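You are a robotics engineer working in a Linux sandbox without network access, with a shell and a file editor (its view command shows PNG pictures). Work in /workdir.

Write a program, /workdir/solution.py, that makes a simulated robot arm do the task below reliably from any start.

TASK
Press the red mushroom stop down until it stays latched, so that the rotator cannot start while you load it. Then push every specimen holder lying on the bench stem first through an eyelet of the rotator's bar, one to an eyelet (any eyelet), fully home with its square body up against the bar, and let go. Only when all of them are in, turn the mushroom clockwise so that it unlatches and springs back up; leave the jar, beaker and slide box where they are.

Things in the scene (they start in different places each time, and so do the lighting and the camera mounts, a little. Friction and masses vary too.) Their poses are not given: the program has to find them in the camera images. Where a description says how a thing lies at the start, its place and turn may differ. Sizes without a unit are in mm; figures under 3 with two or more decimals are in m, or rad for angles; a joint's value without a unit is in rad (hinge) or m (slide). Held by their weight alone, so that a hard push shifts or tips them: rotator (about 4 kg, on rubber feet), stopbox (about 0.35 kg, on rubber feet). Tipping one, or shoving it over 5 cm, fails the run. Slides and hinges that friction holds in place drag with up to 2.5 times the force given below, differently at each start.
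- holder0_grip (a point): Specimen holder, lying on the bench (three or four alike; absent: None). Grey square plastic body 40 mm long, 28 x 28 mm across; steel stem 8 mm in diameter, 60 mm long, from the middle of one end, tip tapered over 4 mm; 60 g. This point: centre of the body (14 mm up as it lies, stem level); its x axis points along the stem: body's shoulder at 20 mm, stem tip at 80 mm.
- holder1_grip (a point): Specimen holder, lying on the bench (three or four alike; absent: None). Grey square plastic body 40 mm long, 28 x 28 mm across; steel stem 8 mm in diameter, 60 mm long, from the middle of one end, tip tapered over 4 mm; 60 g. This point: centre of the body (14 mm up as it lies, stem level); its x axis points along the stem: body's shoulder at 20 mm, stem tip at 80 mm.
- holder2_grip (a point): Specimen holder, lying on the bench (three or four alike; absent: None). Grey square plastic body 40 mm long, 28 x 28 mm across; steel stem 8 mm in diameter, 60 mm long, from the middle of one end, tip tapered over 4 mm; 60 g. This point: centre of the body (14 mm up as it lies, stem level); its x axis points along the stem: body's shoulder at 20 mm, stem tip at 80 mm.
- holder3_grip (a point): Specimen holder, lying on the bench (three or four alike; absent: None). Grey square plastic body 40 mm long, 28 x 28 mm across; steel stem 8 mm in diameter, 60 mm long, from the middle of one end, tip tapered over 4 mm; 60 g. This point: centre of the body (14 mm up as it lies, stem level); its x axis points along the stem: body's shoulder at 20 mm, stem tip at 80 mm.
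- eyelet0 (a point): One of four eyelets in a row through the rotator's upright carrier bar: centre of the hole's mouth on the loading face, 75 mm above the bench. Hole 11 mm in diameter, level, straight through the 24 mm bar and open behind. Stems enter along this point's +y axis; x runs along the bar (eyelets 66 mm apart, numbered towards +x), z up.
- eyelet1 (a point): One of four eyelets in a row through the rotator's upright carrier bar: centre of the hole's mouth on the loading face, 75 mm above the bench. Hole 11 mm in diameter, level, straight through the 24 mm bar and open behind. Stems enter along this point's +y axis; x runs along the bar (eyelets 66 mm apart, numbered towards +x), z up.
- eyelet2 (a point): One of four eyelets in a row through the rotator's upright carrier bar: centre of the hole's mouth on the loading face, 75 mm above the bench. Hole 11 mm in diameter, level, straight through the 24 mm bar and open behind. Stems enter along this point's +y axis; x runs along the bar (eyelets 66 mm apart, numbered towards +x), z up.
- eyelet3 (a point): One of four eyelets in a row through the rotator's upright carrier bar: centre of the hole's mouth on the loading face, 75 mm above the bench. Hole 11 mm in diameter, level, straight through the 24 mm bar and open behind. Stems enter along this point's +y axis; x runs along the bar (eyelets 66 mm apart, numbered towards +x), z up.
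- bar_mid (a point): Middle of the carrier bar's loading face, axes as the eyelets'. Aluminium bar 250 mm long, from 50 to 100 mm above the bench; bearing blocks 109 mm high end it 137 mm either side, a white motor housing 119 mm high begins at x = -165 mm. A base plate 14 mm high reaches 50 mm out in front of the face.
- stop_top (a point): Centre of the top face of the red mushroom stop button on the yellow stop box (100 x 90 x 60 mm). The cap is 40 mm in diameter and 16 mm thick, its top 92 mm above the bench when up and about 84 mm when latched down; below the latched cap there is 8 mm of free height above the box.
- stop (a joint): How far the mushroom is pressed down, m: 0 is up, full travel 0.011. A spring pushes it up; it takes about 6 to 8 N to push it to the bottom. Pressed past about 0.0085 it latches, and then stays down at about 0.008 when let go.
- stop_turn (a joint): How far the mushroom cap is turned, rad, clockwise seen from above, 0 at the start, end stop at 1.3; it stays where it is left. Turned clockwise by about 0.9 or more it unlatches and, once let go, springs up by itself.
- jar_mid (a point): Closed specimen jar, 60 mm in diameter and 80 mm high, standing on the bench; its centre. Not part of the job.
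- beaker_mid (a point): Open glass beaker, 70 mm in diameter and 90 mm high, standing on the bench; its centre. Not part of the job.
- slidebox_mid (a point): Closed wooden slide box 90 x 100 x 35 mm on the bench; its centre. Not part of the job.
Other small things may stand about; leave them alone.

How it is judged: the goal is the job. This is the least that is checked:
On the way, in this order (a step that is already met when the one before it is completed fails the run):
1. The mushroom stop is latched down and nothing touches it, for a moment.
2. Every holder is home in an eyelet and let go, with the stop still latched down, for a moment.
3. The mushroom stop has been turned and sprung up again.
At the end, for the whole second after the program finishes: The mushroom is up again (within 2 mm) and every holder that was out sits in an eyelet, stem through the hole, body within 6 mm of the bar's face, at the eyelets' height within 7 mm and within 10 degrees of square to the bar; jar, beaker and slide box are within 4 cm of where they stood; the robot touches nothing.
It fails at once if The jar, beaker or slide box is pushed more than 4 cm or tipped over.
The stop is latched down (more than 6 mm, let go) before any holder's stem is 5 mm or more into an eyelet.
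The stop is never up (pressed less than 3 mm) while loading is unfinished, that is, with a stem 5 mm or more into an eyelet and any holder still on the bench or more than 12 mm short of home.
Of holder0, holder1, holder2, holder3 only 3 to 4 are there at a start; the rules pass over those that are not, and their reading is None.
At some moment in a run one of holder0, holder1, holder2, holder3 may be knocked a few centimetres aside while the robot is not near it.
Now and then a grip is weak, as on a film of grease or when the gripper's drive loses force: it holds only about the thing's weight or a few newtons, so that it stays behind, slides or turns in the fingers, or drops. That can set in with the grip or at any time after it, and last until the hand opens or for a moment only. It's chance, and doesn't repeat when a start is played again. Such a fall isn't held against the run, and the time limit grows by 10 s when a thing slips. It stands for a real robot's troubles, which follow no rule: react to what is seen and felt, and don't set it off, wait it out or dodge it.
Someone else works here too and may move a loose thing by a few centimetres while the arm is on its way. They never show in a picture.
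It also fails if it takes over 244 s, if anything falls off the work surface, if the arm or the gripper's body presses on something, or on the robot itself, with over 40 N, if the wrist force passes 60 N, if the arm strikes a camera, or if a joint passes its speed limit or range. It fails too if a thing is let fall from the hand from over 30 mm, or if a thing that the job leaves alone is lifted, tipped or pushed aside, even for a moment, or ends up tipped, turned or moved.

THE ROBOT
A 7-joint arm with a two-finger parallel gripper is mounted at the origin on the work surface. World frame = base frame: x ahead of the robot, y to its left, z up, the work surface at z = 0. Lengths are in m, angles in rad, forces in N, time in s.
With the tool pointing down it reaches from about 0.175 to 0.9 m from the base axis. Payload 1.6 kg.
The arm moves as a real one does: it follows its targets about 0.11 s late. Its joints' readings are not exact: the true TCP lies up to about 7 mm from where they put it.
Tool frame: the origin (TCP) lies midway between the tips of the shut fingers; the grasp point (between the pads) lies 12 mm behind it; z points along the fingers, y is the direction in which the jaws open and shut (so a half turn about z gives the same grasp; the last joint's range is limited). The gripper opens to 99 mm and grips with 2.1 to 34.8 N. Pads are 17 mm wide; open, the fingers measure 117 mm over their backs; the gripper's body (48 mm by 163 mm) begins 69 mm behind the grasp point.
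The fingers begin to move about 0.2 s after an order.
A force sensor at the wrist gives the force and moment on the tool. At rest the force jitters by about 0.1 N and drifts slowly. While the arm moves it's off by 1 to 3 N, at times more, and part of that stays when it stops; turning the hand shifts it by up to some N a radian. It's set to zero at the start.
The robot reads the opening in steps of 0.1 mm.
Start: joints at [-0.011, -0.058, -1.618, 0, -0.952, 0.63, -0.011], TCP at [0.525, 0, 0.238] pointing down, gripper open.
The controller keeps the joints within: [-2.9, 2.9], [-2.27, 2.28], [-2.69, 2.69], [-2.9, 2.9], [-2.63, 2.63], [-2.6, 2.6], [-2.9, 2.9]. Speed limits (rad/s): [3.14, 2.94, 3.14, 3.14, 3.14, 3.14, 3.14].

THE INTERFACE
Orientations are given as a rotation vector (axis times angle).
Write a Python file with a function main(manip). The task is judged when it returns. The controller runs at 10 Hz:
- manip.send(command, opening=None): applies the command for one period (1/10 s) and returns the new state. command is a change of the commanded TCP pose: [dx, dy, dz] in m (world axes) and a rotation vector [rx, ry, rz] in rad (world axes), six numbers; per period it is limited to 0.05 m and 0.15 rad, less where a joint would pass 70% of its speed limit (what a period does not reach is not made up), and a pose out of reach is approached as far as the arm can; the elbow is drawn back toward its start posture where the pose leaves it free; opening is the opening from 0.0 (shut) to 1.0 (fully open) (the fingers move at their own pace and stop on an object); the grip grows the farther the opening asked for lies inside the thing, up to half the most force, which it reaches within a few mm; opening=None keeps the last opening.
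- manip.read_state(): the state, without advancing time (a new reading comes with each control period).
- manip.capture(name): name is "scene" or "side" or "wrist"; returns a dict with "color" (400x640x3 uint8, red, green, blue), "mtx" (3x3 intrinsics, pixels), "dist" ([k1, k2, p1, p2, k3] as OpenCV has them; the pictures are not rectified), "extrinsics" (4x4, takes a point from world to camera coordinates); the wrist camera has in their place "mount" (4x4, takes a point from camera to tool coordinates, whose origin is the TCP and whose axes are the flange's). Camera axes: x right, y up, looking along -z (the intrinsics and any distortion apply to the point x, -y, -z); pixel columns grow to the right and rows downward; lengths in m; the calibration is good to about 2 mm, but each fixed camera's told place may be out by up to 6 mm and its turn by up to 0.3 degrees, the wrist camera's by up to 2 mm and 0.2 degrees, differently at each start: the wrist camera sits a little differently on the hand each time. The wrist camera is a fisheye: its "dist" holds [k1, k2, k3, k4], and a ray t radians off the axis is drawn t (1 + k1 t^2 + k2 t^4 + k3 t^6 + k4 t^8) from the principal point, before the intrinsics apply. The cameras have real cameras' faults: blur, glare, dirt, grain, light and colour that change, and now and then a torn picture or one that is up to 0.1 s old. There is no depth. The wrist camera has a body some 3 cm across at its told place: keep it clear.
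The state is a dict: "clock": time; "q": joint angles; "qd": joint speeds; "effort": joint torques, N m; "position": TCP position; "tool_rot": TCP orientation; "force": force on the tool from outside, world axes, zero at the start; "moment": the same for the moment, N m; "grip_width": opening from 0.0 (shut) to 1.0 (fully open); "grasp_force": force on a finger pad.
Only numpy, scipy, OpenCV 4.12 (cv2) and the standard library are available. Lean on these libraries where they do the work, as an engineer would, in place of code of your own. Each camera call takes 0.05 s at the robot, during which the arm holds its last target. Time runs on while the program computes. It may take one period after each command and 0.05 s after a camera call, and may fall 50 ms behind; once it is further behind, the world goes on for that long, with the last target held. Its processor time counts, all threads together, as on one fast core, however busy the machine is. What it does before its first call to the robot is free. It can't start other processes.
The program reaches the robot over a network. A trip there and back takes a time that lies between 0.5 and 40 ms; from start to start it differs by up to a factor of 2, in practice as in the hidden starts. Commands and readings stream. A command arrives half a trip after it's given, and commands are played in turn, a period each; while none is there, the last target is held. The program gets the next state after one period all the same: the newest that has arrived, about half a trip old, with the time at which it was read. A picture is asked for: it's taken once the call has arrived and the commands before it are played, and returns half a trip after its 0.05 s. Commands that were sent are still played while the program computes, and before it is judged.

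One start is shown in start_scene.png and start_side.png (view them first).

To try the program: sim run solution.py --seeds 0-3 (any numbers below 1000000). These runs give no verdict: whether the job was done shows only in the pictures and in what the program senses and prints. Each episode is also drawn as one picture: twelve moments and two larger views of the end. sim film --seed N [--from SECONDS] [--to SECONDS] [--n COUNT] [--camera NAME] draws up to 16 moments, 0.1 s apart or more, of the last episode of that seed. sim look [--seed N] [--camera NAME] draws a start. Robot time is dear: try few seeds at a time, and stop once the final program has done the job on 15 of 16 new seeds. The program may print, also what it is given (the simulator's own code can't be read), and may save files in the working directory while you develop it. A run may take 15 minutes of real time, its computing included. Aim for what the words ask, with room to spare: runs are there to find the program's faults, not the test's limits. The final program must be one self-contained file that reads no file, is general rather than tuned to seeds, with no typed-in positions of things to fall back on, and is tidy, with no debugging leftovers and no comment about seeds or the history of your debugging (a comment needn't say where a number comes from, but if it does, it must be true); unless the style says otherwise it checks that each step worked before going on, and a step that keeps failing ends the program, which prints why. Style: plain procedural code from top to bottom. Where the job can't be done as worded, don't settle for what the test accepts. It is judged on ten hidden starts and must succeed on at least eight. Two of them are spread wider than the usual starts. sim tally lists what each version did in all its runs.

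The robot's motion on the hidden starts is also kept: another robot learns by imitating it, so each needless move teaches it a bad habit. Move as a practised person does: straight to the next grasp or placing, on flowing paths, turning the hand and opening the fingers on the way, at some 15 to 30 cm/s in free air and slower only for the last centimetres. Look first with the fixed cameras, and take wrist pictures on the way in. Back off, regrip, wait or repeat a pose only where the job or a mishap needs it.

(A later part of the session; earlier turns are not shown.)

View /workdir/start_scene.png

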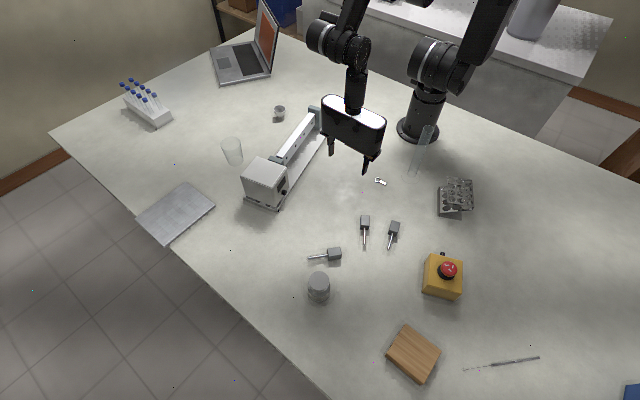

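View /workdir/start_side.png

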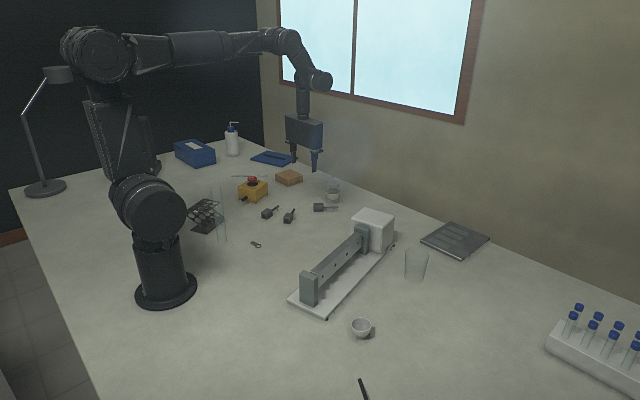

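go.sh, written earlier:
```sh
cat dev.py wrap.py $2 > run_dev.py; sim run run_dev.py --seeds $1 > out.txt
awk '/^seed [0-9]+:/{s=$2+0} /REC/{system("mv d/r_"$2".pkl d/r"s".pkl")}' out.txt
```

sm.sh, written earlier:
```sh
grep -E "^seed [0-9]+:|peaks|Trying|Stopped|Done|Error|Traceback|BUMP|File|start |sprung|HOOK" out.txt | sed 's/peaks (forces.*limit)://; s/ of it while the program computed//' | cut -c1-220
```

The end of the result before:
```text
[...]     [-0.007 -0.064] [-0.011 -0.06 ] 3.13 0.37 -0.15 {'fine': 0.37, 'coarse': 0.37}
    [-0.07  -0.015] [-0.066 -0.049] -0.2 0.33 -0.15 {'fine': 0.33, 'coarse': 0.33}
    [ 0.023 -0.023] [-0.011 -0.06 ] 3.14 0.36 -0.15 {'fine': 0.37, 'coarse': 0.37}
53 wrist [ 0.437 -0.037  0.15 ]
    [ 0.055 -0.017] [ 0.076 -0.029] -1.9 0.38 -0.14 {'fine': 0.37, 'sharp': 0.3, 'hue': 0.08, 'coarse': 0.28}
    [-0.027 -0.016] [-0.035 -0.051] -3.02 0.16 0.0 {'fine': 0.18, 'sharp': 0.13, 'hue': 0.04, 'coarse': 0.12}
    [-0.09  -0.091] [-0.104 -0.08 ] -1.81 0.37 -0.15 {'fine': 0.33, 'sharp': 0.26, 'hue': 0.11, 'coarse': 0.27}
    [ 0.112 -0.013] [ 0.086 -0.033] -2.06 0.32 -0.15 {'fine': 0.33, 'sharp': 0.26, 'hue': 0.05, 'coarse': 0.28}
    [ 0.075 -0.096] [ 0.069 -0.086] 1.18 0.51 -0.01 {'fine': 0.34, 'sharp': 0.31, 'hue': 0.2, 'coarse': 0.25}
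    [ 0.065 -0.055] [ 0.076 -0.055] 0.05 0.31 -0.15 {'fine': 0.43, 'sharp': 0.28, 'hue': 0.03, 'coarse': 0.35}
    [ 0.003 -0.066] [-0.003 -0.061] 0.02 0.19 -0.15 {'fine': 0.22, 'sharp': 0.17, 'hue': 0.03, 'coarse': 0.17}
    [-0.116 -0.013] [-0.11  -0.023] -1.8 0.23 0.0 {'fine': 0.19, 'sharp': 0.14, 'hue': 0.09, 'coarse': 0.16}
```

```bash
cd /workdir && cat > t21.py <<'E'
from v import *
vs=[V(15,k) for k in (0,1,2)]
rot=track_rotator(vs[2],find_rotator(vs),[],0.016)
to=np.linalg.inv(frame(rot))
for k,q in [(20,0),(21,0),(22,0),(24,0),(28,0),(45,1),(46,1),(47,1),(49,1),(53,1)]:
    v=V(15,k);x=[(-.101,-.083,1.3),(.068,-.087,1.17)][q]
    out=[]
    for z,p in [(0,0),(.0015,-.075),(.003,-.15),(.006,0)]:
        g=np.r_[apply(frame(rot),[x[0],x[1],.014+z]),x[2]+rot[3],p]
        pose,s=track_holder(v,g);out.append('%s %.2f'%(apply(to,pose[:3])[:2],s))
    print(k,*out)
E
python t21.py
```

```text
20 [-0.102 -0.081] 0.53 [-0.102 -0.08 ] 0.53 [-0.103 -0.079] 0.58 [-0.103 -0.082] 0.51
21 [-0.102 -0.08 ] 0.52 [-0.097 -0.081] 0.51 [-0.102 -0.079] 0.53 [-0.102 -0.081] 0.51
22 [-0.098 -0.085] 0.49 [-0.098 -0.086] 0.46 [-0.098 -0.086] 0.47 [-0.099 -0.089] 0.52
24 [-0.103 -0.079] 0.40 [-0.105 -0.079] 0.40 [-0.103 -0.081] 0.36 [-0.103 -0.083] 0.36
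28 [-0.103 -0.08 ] 0.53 [-0.103 -0.079] 0.57 [-0.102 -0.079] 0.55 [-0.103 -0.081] 0.56
45 [ 0.069 -0.087] 0.51 [ 0.069 -0.085] 0.51 [ 0.07  -0.084] 0.51 [ 0.07  -0.084] 0.48
46 [ 0.07  -0.084] 0.51 [ 0.07  -0.084] 0.52 [ 0.071 -0.083] 0.51 [ 0.072 -0.083] 0.48
47 [ 0.07  -0.087] 0.46 [ 0.071 -0.086] 0.47 [ 0.071 -0.085] 0.46 [ 0.071 -0.086] 0.45
49 [ 0.065 -0.09 ] 0.49 [ 0.066 -0.088] 0.47 [ 0.067 -0.086] 0.49 [ 0.067 -0.089] 0.51
53 [ 0.069 -0.086] 0.51 [ 0.069 -0.085] 0.52 [ 0.07  -0.083] 0.51 [ 0.07  -0.084] 0.50
```

```bash
cd /workdir && cat > e.py <<'E'
from ed import *
import ed
rep('''NO_SHADOW = ("sharp", "hue")                      # the wrist''','''NO_SHADOW = ("sharp", "hue")                        # the wrist''')
rep('''how much like a holder clutter can look
''','''how much like a holder clutter can look
ON_PLATE_MATCH = 0.43                               # a stem hardly shows against the metal base plate
''')
i=ed.s.index('def rests_on_plate');j=ed.s.index('def carry');f=ed.s[i:j]
rep(f,'')
rep('def gripper_boxes',f+'def gripper_boxes')
rep('''            pose, _ = fit_holder(view, point)
            sure = evidence(view, pose)
''','''            pose, score = fit_holder(view, point)
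            if close_up and score > ON_PLATE_MATCH and rests_on_plate(pose, rotator):
                found.append((pose, score - ON_PLATE_MATCH))
                continue
            sure = evidence(view, pose)
''')
rep('''        points = holder_blobs(view)
''','''        close_up = view["name"] == "wrist" and view["tool"][2, 3] < 0.2
        points = holder_blobs(view)
''')
rep('''        if all(distance(pose, other) > 0.045 for other in holders):
''','''        if all(distance(pose, other) > 0.045 and distance(midpoint(pose), midpoint(other)) > 0.02
               for other in holders):
''')
rep('def corners(box)','''def midpoint(holder):
    """The point halfway between a lying holder's two ends."""
    return holder[:3] + (TIP - SHOULDER) / 2 * heading(holder[3])


def corners(box)''')
rep('''other[:3] + 0.03 * heading(other[3])) > 0.11
        for other in others)]''','''midpoint(other)) > 0.11 for other in others)]''')
rep('''        if score < DOUBT["wrist"] + 0.03:
''','''        if score < (ON_PLATE_MATCH if rests_on_plate(seen, rotator) else DOUBT["wrist"] + 0.03):
''')
rep('''    mishaps = 0
    while holders:''','''    mishaps, any_fumbled = 0, False
    while holders:''')
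rep('''            if mishaps and len(loaded) + len(holders) > FEWEST_HOLDERS:
                holders = [pose for pose in holders if pose is not chosen]
''','''            if mishaps and not any_fumbled and len(loaded) + len(holders) > FEWEST_HOLDERS:
                holders = [pose for pose in holders if pose is not chosen]      # it was clutter
''')
rep('''            holders = others + [np.r_[hand()[:2], HALF_BODY, hand()[3] + flip, 0]] * bool(trouble)
''','''            holders = others + [np.r_[hand()[:2], HALF_BODY, hand()[3] + flip, 0]] * bool(trouble)
            any_fumbled |= bool(trouble)
''')
rep('''                    loaded.remove(earlier)
''','''                    loaded.remove(earlier)
                    holders, any_fumbled = holders + [fallen_from(rotator, earlier)], True
''')
rep('def let_go(','''def fallen_from(rotator, eyelet):
    """About where a holder lands that has fallen out of an eyelet."""
    return np.r_[facing_bar(rotator, EYELETS[eyelet, 0], TIP, HALF_BODY, 0), 0]


def let_go(''')
rep('''        for eyelet in doubtful:
            if reseat(rotator, eyelet):
                seen_close.append(eyelet)
            else:
                loaded.remove(eyelet)
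        holders = []
        if surveyed_with != loaded:
            holders, surveyed_with = update_holders([], views, rotator, loaded, anywhere=True), list(loaded)
''','''        holders = []
        for eyelet in doubtful:
            if reseat(rotator, eyelet):
                seen_close.append(eyelet)
            else:
                loaded.remove(eyelet)
                holders.append(fallen_from(rotator, eyelet))
        if surveyed_with != loaded:
            holders = update_holders(holders, views, rotator, loaded, anywhere=True)
            surveyed_with = list(loaded)
''')
rep('''    angles = np.linspace(0, 2 * np.pi, 9) + np.pi / 8
    disc = np.column_stack([0 * angles - SHOULDER, DISC_RADIUS * np.cos(angles), DISC_RADIUS * np.sin(angles)])
''','''    disc = [np.array([-SHOULDER, DISC_RADIUS * np.cos(angle), DISC_RADIUS * np.sin(angle)])
            for angle in np.linspace(0, 2 * np.pi, 9) + np.pi / 8]
''')
rep('''Queue a straight move of the goal to pose; returns how many periods it takes.''','Queue a straight move of the goal to pose.')
rep('''        return 0
    speed = min''','''        return
    speed = min''')
rep('''    arm["queue"] = queue
    return len(shape)
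''','''    arm["queue"] = queue
''')
rep('''clear=clear, tool=tool,
                edges=edges,
''','''clear=clear, tool=tool, edges=edges,
''')
rep('''size,
                                     flags=cv2.INTER_LINEAR | cv2.WARP_INVERSE_MAP)
                 for image''','''size,
                                      flags=cv2.INTER_LINEAR | cv2.WARP_INVERSE_MAP)
                  for image''')
E
python e.py && bash go.sh 15-17 hook3.py; bash sm.sh
```

```text
seed 15: ran (80.13 s, 5.0 s)
   {'wrist_N': 20.08, 'joint_speed': 0.42}; upsets: ['holder2 knocked at 30.6 s']
    0.00 start [ 0.519 -0.141  0.     2.968  0.   ] 4 #2
    HOOK ('d', 0.004, 40, 4) 23.7417
    Trying again: the holder slipped at the eyelet or would not go in
    Trying again: the holder lay too close to the rotator to be gripped
    HOOK ('d', -0.002, 40, 4) 47.5417
    Trying again: the holder slipped at the eyelet or would not go in
    Trying again: the holder lay askew on the rotator's base plate
    78.67 sprung [92.7 93.  93.1] #71
    Done: 4 holders are loaded and the stop is released.
seed 16: ran (85.04 s, 6.61 s)
   {'wrist_N': 17.12, 'joint_speed': 0.42}; upsets: ['stopbox was moved 20 mm at 2.5 s']
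    0.00 start [ 0.475 -0.234  0.     3.101  0.   ] 3 #2
    HOOK ('d', 0.004, 40, 4) 22.2833
    Trying again: the holder slipped at the eyelet or would not go in
    Trying again: the holder lay askew on the rotator's base plate
    HOOK ('d', -0.002, 40, 4) 47.9333
    Trying again: the holder slipped at the eyelet or would not go in
    Trying again: the holder lay too close to the rotator to be gripped
    83.50 sprung [92.7 93.  93.3] #70
    Done: 3 holders are loaded and the stop is released.
seed 17: ran (75.85 s, 5.6 s)
   {'wrist_N': 20.85, 'joint_speed': 0.41}; upsets: ['holder2 knocked at 36.9 s']
    0.00 start [ 0.552 -0.17   0.     3.109  0.   ] 4 #2
    HOOK ('d', 0.004, 40, 4) 18.4667
    Trying again: the holder slipped at the eyelet or would not go in
    Trying again: the holder lay askew on the rotator's base plate
    HOOK ('d', -0.002, 40, 4) 41.1
    Trying again: the holder slipped at the eyelet or would not go in
    Trying again: the holder lay askew on the rotator's base plate
    74.34 sprung [92.8 92.8 92.9] #70
    Done: 4 holders are loaded and the stop is released.
```

```bash
cd /workdir && grep -v "TRACE(" dev.py > solution.py && python - <<'E'
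import ast,re,collections
s=open('solution.py').read();t=ast.parse(s)
names=[n.name for n in t.body if isinstance(n,ast.FunctionDef)]+[x.id for n in t.body if isinstance(n,ast.Assign) for tt in n.targets for x in ast.walk(tt) if isinstance(x,ast.Name)]
print('unused',[n for n in names if len(re.findall(r'\b'+n+r'\b',s))<2])
for f in t.body:
    if isinstance(f,ast.FunctionDef):
        st={x.id for x in ast.walk(f) if isinstance(x,ast.Name) and isinstance(x.ctx,ast.Store)}|{a.arg for a in f.args.args}
        ld={x.id for x in ast.walk(f) if isinstance(x,ast.Name) and isinstance(x.ctx,ast.Load)}
        if st-ld-{'_'}:print(f.name,st-ld)
print(max(map(len,s.splitlines())))
E
sed -i '/^def find_cap/,/^def cap_height/s/\bseed\b/spot/g' dev.py; grep -v "TRACE(" dev.py > solution.py; grep -n -i "seed\|debug" solution.py; sim run solution.py --seeds 100-103
```

```text
unused ['main']
110
seed 100: ran (57.11 s, 0.81 s of it while the program computed)
  peaks (forces smoothed over 0.04 s; joint_speed as a share of its limit): {'wrist_N': 17.4, 'joint_speed': 0.43}; upsets: ['holder3 knocked at 7.1 s']
  printed:
    Done: 4 holders are loaded and the stop is released.
seed 101: ran (51.04 s, 1.85 s of it while the program computed)
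  peaks (forces smoothed over 0.04 s; joint_speed as a share of its limit): {'wrist_N': 23.62, 'joint_speed': 0.42}; upsets: ['holder0 knocked at 26.4 s']
  printed:
    Done: 4 holders are loaded and the stop is released.
seed 102: ran (64.93 s, 1.78 s of it while the program computed)
  peaks (forces smoothed over 0.04 s; joint_speed as a share of its limit): {'wrist_N': 18.64, 'joint_speed': 0.42}; upsets: ['stopbox was moved 26 mm at 3.1 s', 'holder2 knocked at 18.2 s']
  printed:
    Pushing home a holder that is 8 mm short in eyelet 2
    Done: 4 holders are loaded and the stop is released.
seed 103: ran (41.43 s, 1.19 s of it while the program computed)
  peaks (forces smoothed over 0.04 s; joint_speed as a share of its limit): {'wrist_N': 19.08, 'joint_speed': 0.41}; upsets: ['stopbox was moved 18 mm at 2.3 s', 'holder2 knocked at 25.6 s']
  printed:
    Done: 3 holders are loaded and the stop is released.
seed 100 drawn, picture: /workdir/pics/film_85_100.png
seed 101 drawn, picture: /workdir/pics/film_85_101.png
seed 102 drawn, picture: /workdir/pics/film_85_102.png
seed 103 drawn, picture: /workdir/pics/film_85_103.png
4 run
```

View /workdir/pics/film_85_103.png

```bash
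cd /workdir && python -c "
import cv2;print(cv2.imread('pics/film_85_103.png').shape)"
```

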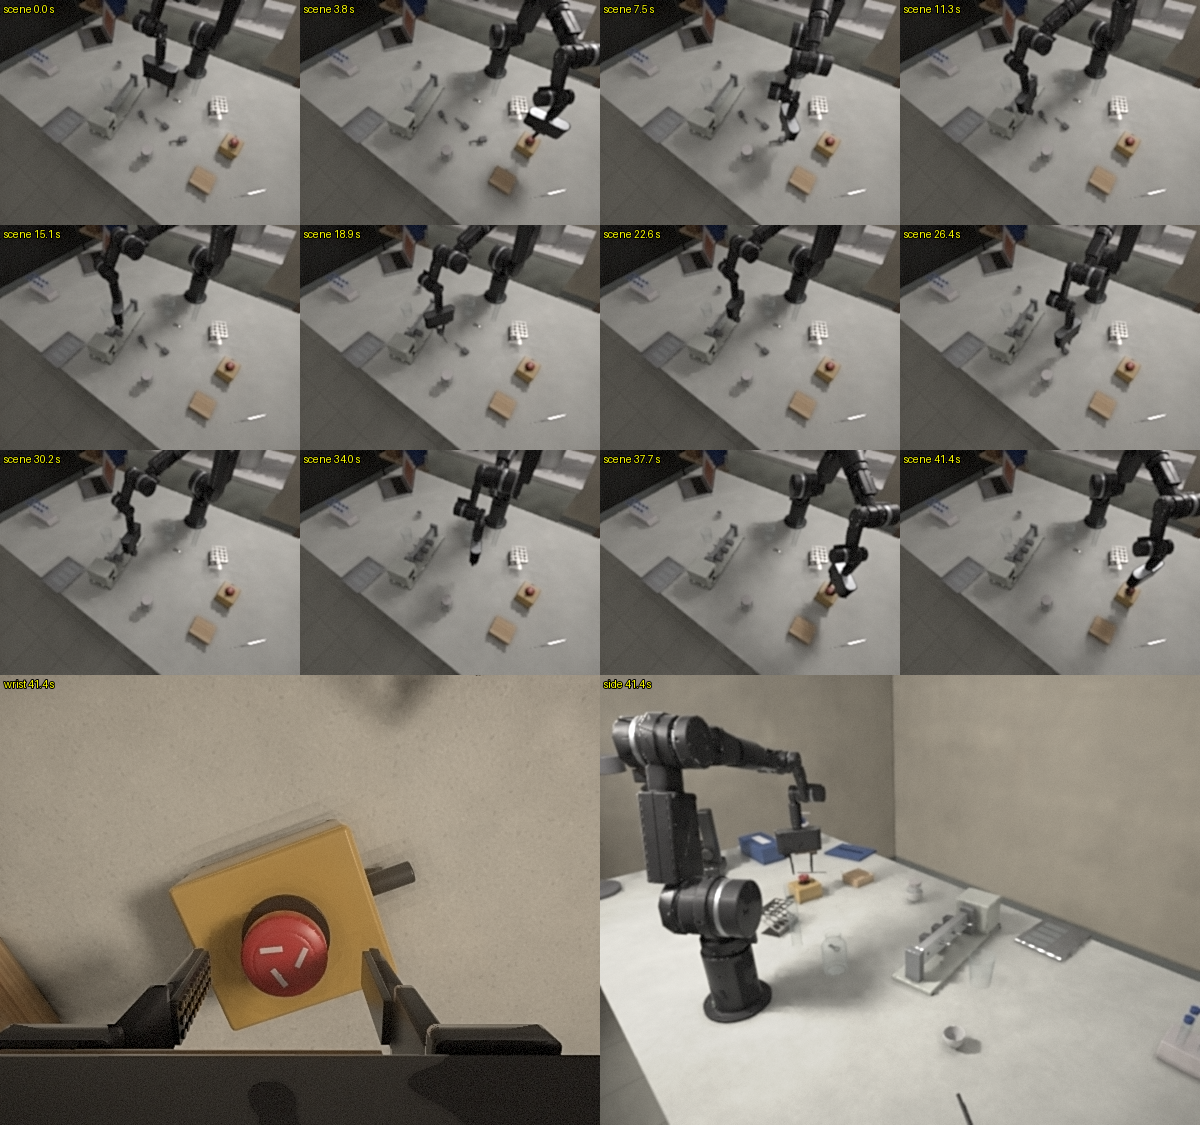

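```text
(1125, 1200, 3)
```

```bash
cd /workdir && sim run solution.py --seeds 104-109 | sed 's/peaks (forces.*limit)://' | grep -v "printed:"
```

```text
seed 104: ran (50.13 s, 1.51 s of it while the program computed)
   {'wrist_N': 17.42, 'joint_speed': 0.41}; upsets: ['holder0 knocked at 25.2 s']
    Done: 4 holders are loaded and the stop is released.
seed 105: ran (44.9 s, 1.27 s of it while the program computed)
   {'wrist_N': 17.52, 'joint_speed': 0.41}; upsets: ['stopbox was moved 29 mm at 2.7 s', 'holder1 knocked at 26.5 s']
    Done: 3 holders are loaded and the stop is released.
seed 106: ran (40.87 s, 1.38 s of it while the program computed)
   {'wrist_N': 18.44, 'joint_speed': 0.42}; upsets: ['holder0 knocked at 39.2 s']
    Done: 3 holders are loaded and the stop is released.
seed 107: ran (48.77 s, 1.25 s of it while the program computed)
   {'wrist_N': 21.13, 'joint_speed': 0.42}; upsets: ['holder1 knocked at 44.5 s']
    Done: 4 holders are loaded and the stop is released.
seed 108: ran (50.41 s, 0.95 s of it while the program computed)
   {'wrist_N': 18.02, 'joint_speed': 0.43}; upsets: ['stopbox was moved 27 mm at 2.1 s', 'holder1 knocked at 46.8 s']
    Done: 4 holders are loaded and the stop is released.
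seed 109: ran (43.92 s, 1.38 s of it while the program computed)
   {'wrist_N': 20.66, 'joint_speed': 0.43}
    Done: 3 holders are loaded and the stop is released.
seed 104 drawn, picture: /workdir/pics/film_91_104.png
seed 105 drawn, picture: /workdir/pics/film_91_105.png
seed 106 drawn, picture: /workdir/pics/film_91_106.png
seed 107 drawn, picture: /workdir/pics/film_91_107.png
seed 108 drawn, picture: /workdir/pics/film_91_108.png
seed 109 drawn, picture: /workdir/pics/film_91_109.png
6 run
```

```bash
cd /workdir && sim film --seed 106 --from 38.9 --to 40.8 --n 2 --camera scene; sim film --seed 107 --from 44.2 --to 48.7 --n 2 --camera scene; sim film --seed 108 --from 46.5 --to 50.4 --n 2 --camera scene; ls -t pics | head -4
```

```text
picture: /workdir/pics/part_2_106.png
picture: /workdir/pics/part_3_107.png
picture: /workdir/pics/part_4_108.png
part_4_108.png
part_3_107.png
part_2_106.png
film_91_109.png
```

```bash
cd /workdir && python -c "
import cv2,numpy as np
a=[cv2.imread(f'pics/part_{i}_{s}.png') for i,s in [(2,106),(3,107),(4,108)]];print(a[0].shape)
cv2.imwrite('pics/a.png',np.vstack(a))"
```

View /workdir/pics/a.png

```text
(450, 1200, 3)
```

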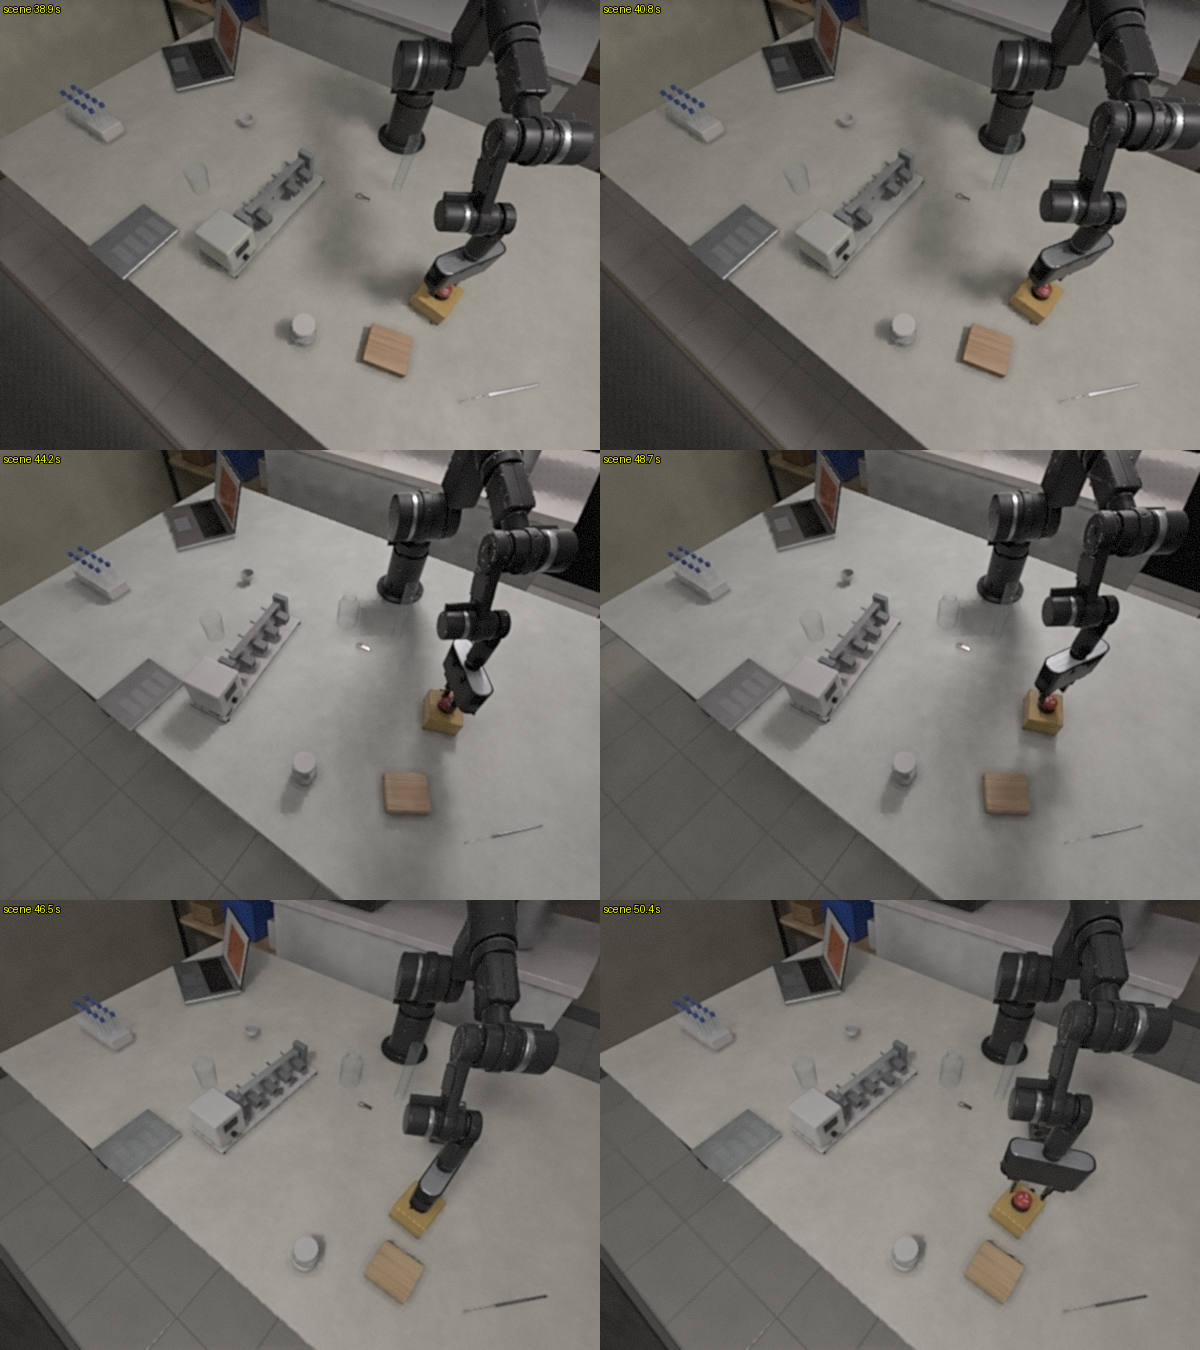

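```bash
cd /workdir && python -c "
import cv2,numpy as np
R=[]
for i,s in [(2,106),(3,107),(4,108)]:
    a=cv2.imread(f'pics/part_{i}_{s}.png');p,q=a[135:245,215:325],a[135:245,815:925]
    R.append(np.hstack([cv2.resize(np.uint8(np.clip(x,0,255)),None,fx=4,fy=4,interpolation=cv2.INTER_CUBIC) for x in (p*1.7,q*1.7,128+5*(q*1.-p))]))
cv2.imwrite('pics/a.png',np.vstack(R))"
```

View /workdir/pics/a.png

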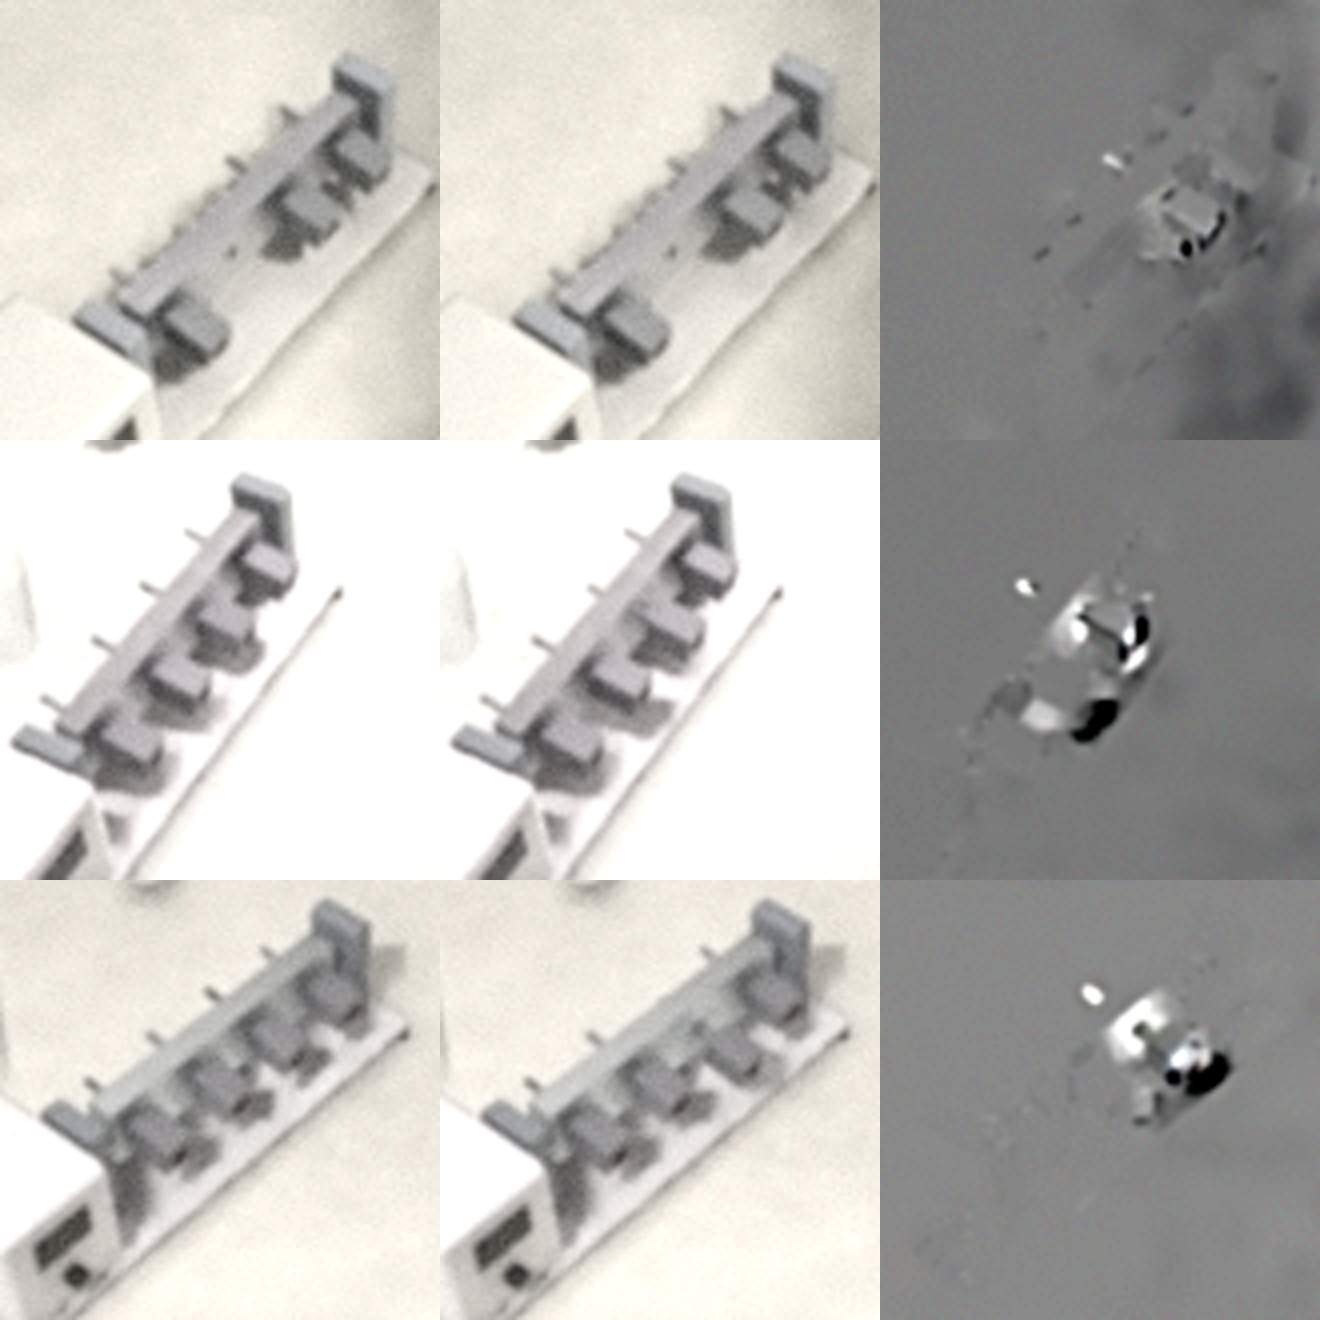

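```bash
cd /workdir && cat > e.py <<'E'
from ed import *
cut('def turn_cap():','# ---------------------------------------------------------------- the holders','''def bear_down(push, unloaded):
    """Lower the gripped cap until it pushes back that hard."""
    while (force() - unloaded)[2] < push and arm["target"][2] > CAP_GRIP_HEIGHT - 0.008:
        step([0, 0, -0.001, 0])


def turn_cap(yaw, unloaded):
    """Turn the gripped cap until the hand has the given yaw or the cap meets its end stop."""
    bear_down(7.0, unloaded)            # or the light box would turn with the cap
    plan(np.r_[goal()[:3], yaw])
    turning, arm["queue"] = arm["queue"], arm["queue"][:0]
    for change in turning:
        step(change + np.r_[0.0001 * (force() - unloaded)[:2], 0, 0])       # giving way sideways
        if arm["state"]["moment"][2] * np.sign(change[3]) < -0.5:
            break
    TRACE("turned", grip_width(), hand(), force() - unloaded, arm["state"]["moment"])


def leave_cap():
    """Let go of the cap and lift the hand; returns whether the cap has sprung up."""
    set_fingers(CAP_OPENING)
    plan(at_height(goal(), CAP_UP + 0.012))
    play_freely()
    step()
    step()
    heights = [cap_height(look("wrist")) for _ in range(3)]
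    TRACE("sprung", np.array(heights) * 1000)
    return np.median(heights) > (CAP_UP + CAP_LATCHED) / 2


def release_stop(cap, find_knocked):
    """Turn the cap clockwise and let go, but latch it again if a holder is knocked loose meanwhile.

    Returns whether the stop is up, and the eyelets of the knocked holders.
    """
    unloaded, yaw = force(), goal()[3]
    if abs(set_fingers(0.0) - 2 * CAP_RADIUS) > 0.004:
        return leave_cap(), []
    turn_cap(yaw - CAP_TURN, unloaded)
    knocked = find_knocked()
    if not knocked:
        is_up, knocked = leave_cap(), find_knocked()
        if not (is_up and knocked):
            return is_up, knocked
        plan(at_height(goal(), CAP_GRIP_HEIGHT + CAP_UP - CAP_LATCHED), speed=NEAR_SPEED)
        play_freely()
        set_fingers(0.0)
    print("Latching the stop again: a holder has been knocked loose")
    turn_cap(yaw, unloaded)
    bear_down(12.0, unloaded)
    TRACE("relatch", hand(), force() - unloaded)
    if leave_cap():
        latch_stop(np.r_[cap[:2], CAP_UP])
    return False, knocked


''')
rep('def resting_place(','''def changed_eyelets(before, after, rotator, eyelets):
    """The eyelets whose holders look different in two views from one fixed camera."""
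    top_face = grid([0.002, 0.002, 0, 0, 0], [9, 14, 0, 0, 0])[:, :3] + [0, -0.03, 0.008]
    pixels = project(before["P"] @ frame(rotator), EYELETS[:, None] + top_face)
    old, new = (sample(view["edges"]["fine"], pixels) for view in (before, after))
    TRACE("alike", np.array([np.corrcoef(old[i].ravel(), new[i].ravel())[0, 1] for i in eyelets]))
    return [i for i in eyelets if np.corrcoef(old[i].ravel(), new[i].ravel())[0, 1] < 0.85]


def knocked_eyelets(before, rotator, loaded):
    """The eyelets whose holders have moved since an earlier scene view and no longer look home."""
    if not changed_eyelets(before, look("scene"), rotator, loaded):
        return []
    step()                              # the holder may still be sliding, or the picture was torn
    views = [look(name) for name in ("scene", "side")]
    return changed_eyelets(before, views[0], rotator, doubtful_eyelets(views, rotator, loaded))


def resting_place(''')
cut('def finish(','def main','''def finish(holders, rotator, cap):
    """Load the holders; release the stop only once a look back shows that all of them are home."""
    loaded, seen_close, surveyed_with, fewest, turns = [], [], None, FEWEST_HOLDERS, 0
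    for _ in range(8):
        load_all(holders, rotator, loaded, fewest)
        cap = reach_round_cap(cap, rotator)
        views = [look(name) for name in ("scene", "side")]
        doubtful = [eyelet for eyelet in doubtful_eyelets(views, rotator, loaded) if eyelet not in seen_close]
        holders, fewest = [], max(fewest, len(loaded))
        if surveyed_with != loaded:
            holders, surveyed_with = update_holders([], views, rotator, loaded, anywhere=True), list(loaded)
        if not doubtful and not holders:
            if len(loaded) < fewest:
                give_up(f"only {len(loaded)} holders could be found")
            is_up, doubtful = release_stop(cap, lambda: knocked_eyelets(views[0], rotator, loaded))
            if is_up:
                return len(loaded)
            if not doubtful:
                turns += 1
                if turns == 4:
                    give_up("the stop does not spring up")
                print("Trying again: the stop has not sprung up")
        for eyelet in doubtful:
            if reseat(rotator, eyelet):
                seen_close.append(eyelet)
            else:
                loaded.remove(eyelet)
                holders = holders or [fallen_from(rotator, eyelet)]
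    give_up("the loading does not get finished")


''')
rep('''def load_all(holders, rotator, loaded):
    """Load the holders one by one, adding the eyelets used to the list of loaded ones."""''','''def load_all(holders, rotator, loaded, fewest):
    """Load the holders one by one, adding the eyelets used to the list of loaded ones.

    Loaded or not, at least fewest holders are known to exist.
    """''')
rep('len(holders) > FEWEST_HOLDERS:','len(holders) > fewest:')
E
python e.py
cat > t22.py <<'E'
from v import *
import re
dev.TRACE=lambda *a:print('   ',*a) if a[0]=='alike' else None
for s in range(6,18):
    log,pics,tr=rec(s)
    vs=[V(s,k) for k in (0,1,2)]
    rot=track_rotator(vs[2],find_rotator(vs),[],0.016)
    sc=[i for i,p in enumerate(pics) if p[0]=='scene']
    print(s,end='');changed_eyelets(V(s,sc[-2]),V(s,sc[-1]),rot,range(4))
E
python t22.py; bash go.sh 106-108; grep -E "^seed|peaks|alike|turned|relatch|sprung|Latch|Pushing|Done|Stopped|Trying|BUMP|Error" out.txt | cut -c1-200
```

```text
6    alike [0.995 0.916 0.961 0.453]
7    alike [ 0.995  0.988  0.807 -0.097]
8    alike [0.656 0.999 1.    1.   ]
9    alike [0.373 0.998 0.996 0.998]
10    alike [ 0.97   0.859  0.906 -0.03 ]
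11    alike [0.262 0.767 0.138 0.962]
12    alike [0.994 0.998 0.965 0.635]
13    alike [0.998 0.963 0.311 0.995]
14    alike [0.342 0.976 0.973 0.976]
15    alike [0.999 0.99  0.97  0.013]
16    alike [0.999 0.999 1.    1.   ]
17    alike [0.796 0.295 0.773 0.919]
seed 106: ran (42.07 s, 1.27 s of it while the program computed)
  peaks (forces smoothed over 0.04 s; joint_speed as a share of its limit): {'wrist_N': 18.05, 'joint_speed': 0.42}; upsets: ['holder0 knocked at 39.2 s']
    39.31 turned 0.0392 [ 0.514  0.347  0.068 -2.069] [-1.5 -0.5 13.6] [0.013 0.2   0.097] #29
    39.31 alike [0.996 0.998 0.964] #30
    40.57 sprung [92.2 92.5 92.6] #33
    40.57 alike [0.98  0.991 0.947] #34
    Done: 3 holders are loaded and the stop is released.
seed 107: ran (64.36 s, 1.17 s of it while the program computed)
  peaks (forces smoothed over 0.04 s; joint_speed as a share of its limit): {'wrist_N': 21.13, 'joint_speed': 0.42}; upsets: ['holder1 knocked at 44.5 s']
    45.88 turned 0.03909 [ 0.426  0.326  0.069 -2.013] [-1.6 -0.6 13.5] [-0.125  0.182  0.128] #37
    45.88 alike [0.977 0.793 0.985 1.   ] #38
    46.02 alike [0.79] #40
    Latching the stop again: a holder has been knocked loose
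    47.51 turned 0.03909 [ 0.428  0.326  0.069 -0.929] [ 1.2  0.4 12.3] [ 0.051 -0.113 -0.119] #40
    47.51 relatch [ 0.428  0.326  0.069 -0.929] [ 1.2  0.4 12.3] #40
    48.71 sprung [84.2 84.5 84.6] #43
    Pushing home a holder that is 9 mm short in eyelet 2
    61.60 turned 0.03909 [ 0.425  0.324  0.068 -2.014] [-3.  -0.3 13.9] [-0.097  0.349  0.127] #48
    61.60 alike [1. 1. 1. 1.] #49
    62.85 sprung [91.5 92.  91.7] #52
    62.85 alike [0.999 1.    1.    1.   ] #53
    Done: 4 holders are loaded and the stop is released.
seed 108: ran (67.78 s, 1.36 s of it while the program computed)
  peaks (forces smoothed over 0.04 s; joint_speed as a share of its limit): {'wrist_N': 18.44, 'joint_speed': 0.43}; upsets: ['stopbox was moved 27 mm at 2.0 s', 'holder1 knocked at 46.8 s']
    48.84 turned 0.0392 [0.561 0.312 0.069 0.411] [-0.7 -0.5 11.8] [-0.209  0.057  0.065] #40
    48.84 alike [ 0.999  0.997 -0.063  0.996] #41
    48.99 alike [-0.058] #43
    Latching the stop again: a holder has been knocked loose
    50.48 turned 0.0392 [0.561 0.312 0.069 1.494] [ 0.  -0.5 11.4] [-0.058  0.002 -0.067] #43
    50.68 relatch [0.561 0.312 0.069 1.525] [-0.7 -1.1 15.4] #43
    51.88 sprung [83.1 83.7 83.7] #46
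    Pushing home a holder that is 16 mm short in eyelet 2
    65.03 turned 0.0392 [0.562 0.312 0.069 0.411] [-0.5 -0.2 12. ] [-0.257  0.106  0.075] #51
    65.03 alike [1. 1. 1. 1.] #52
    66.28 sprung [91.  91.  91.1] #55
    66.28 alike [1.    0.999 0.999 0.999] #56
    Done: 4 holders are loaded and the stop is released.
seed 106 drawn, picture: /workdir/pics/film_94_106.png
seed 107 drawn, picture: /workdir/pics/film_94_107.png
seed 108 drawn, picture: /workdir/pics/film_94_108.png
```

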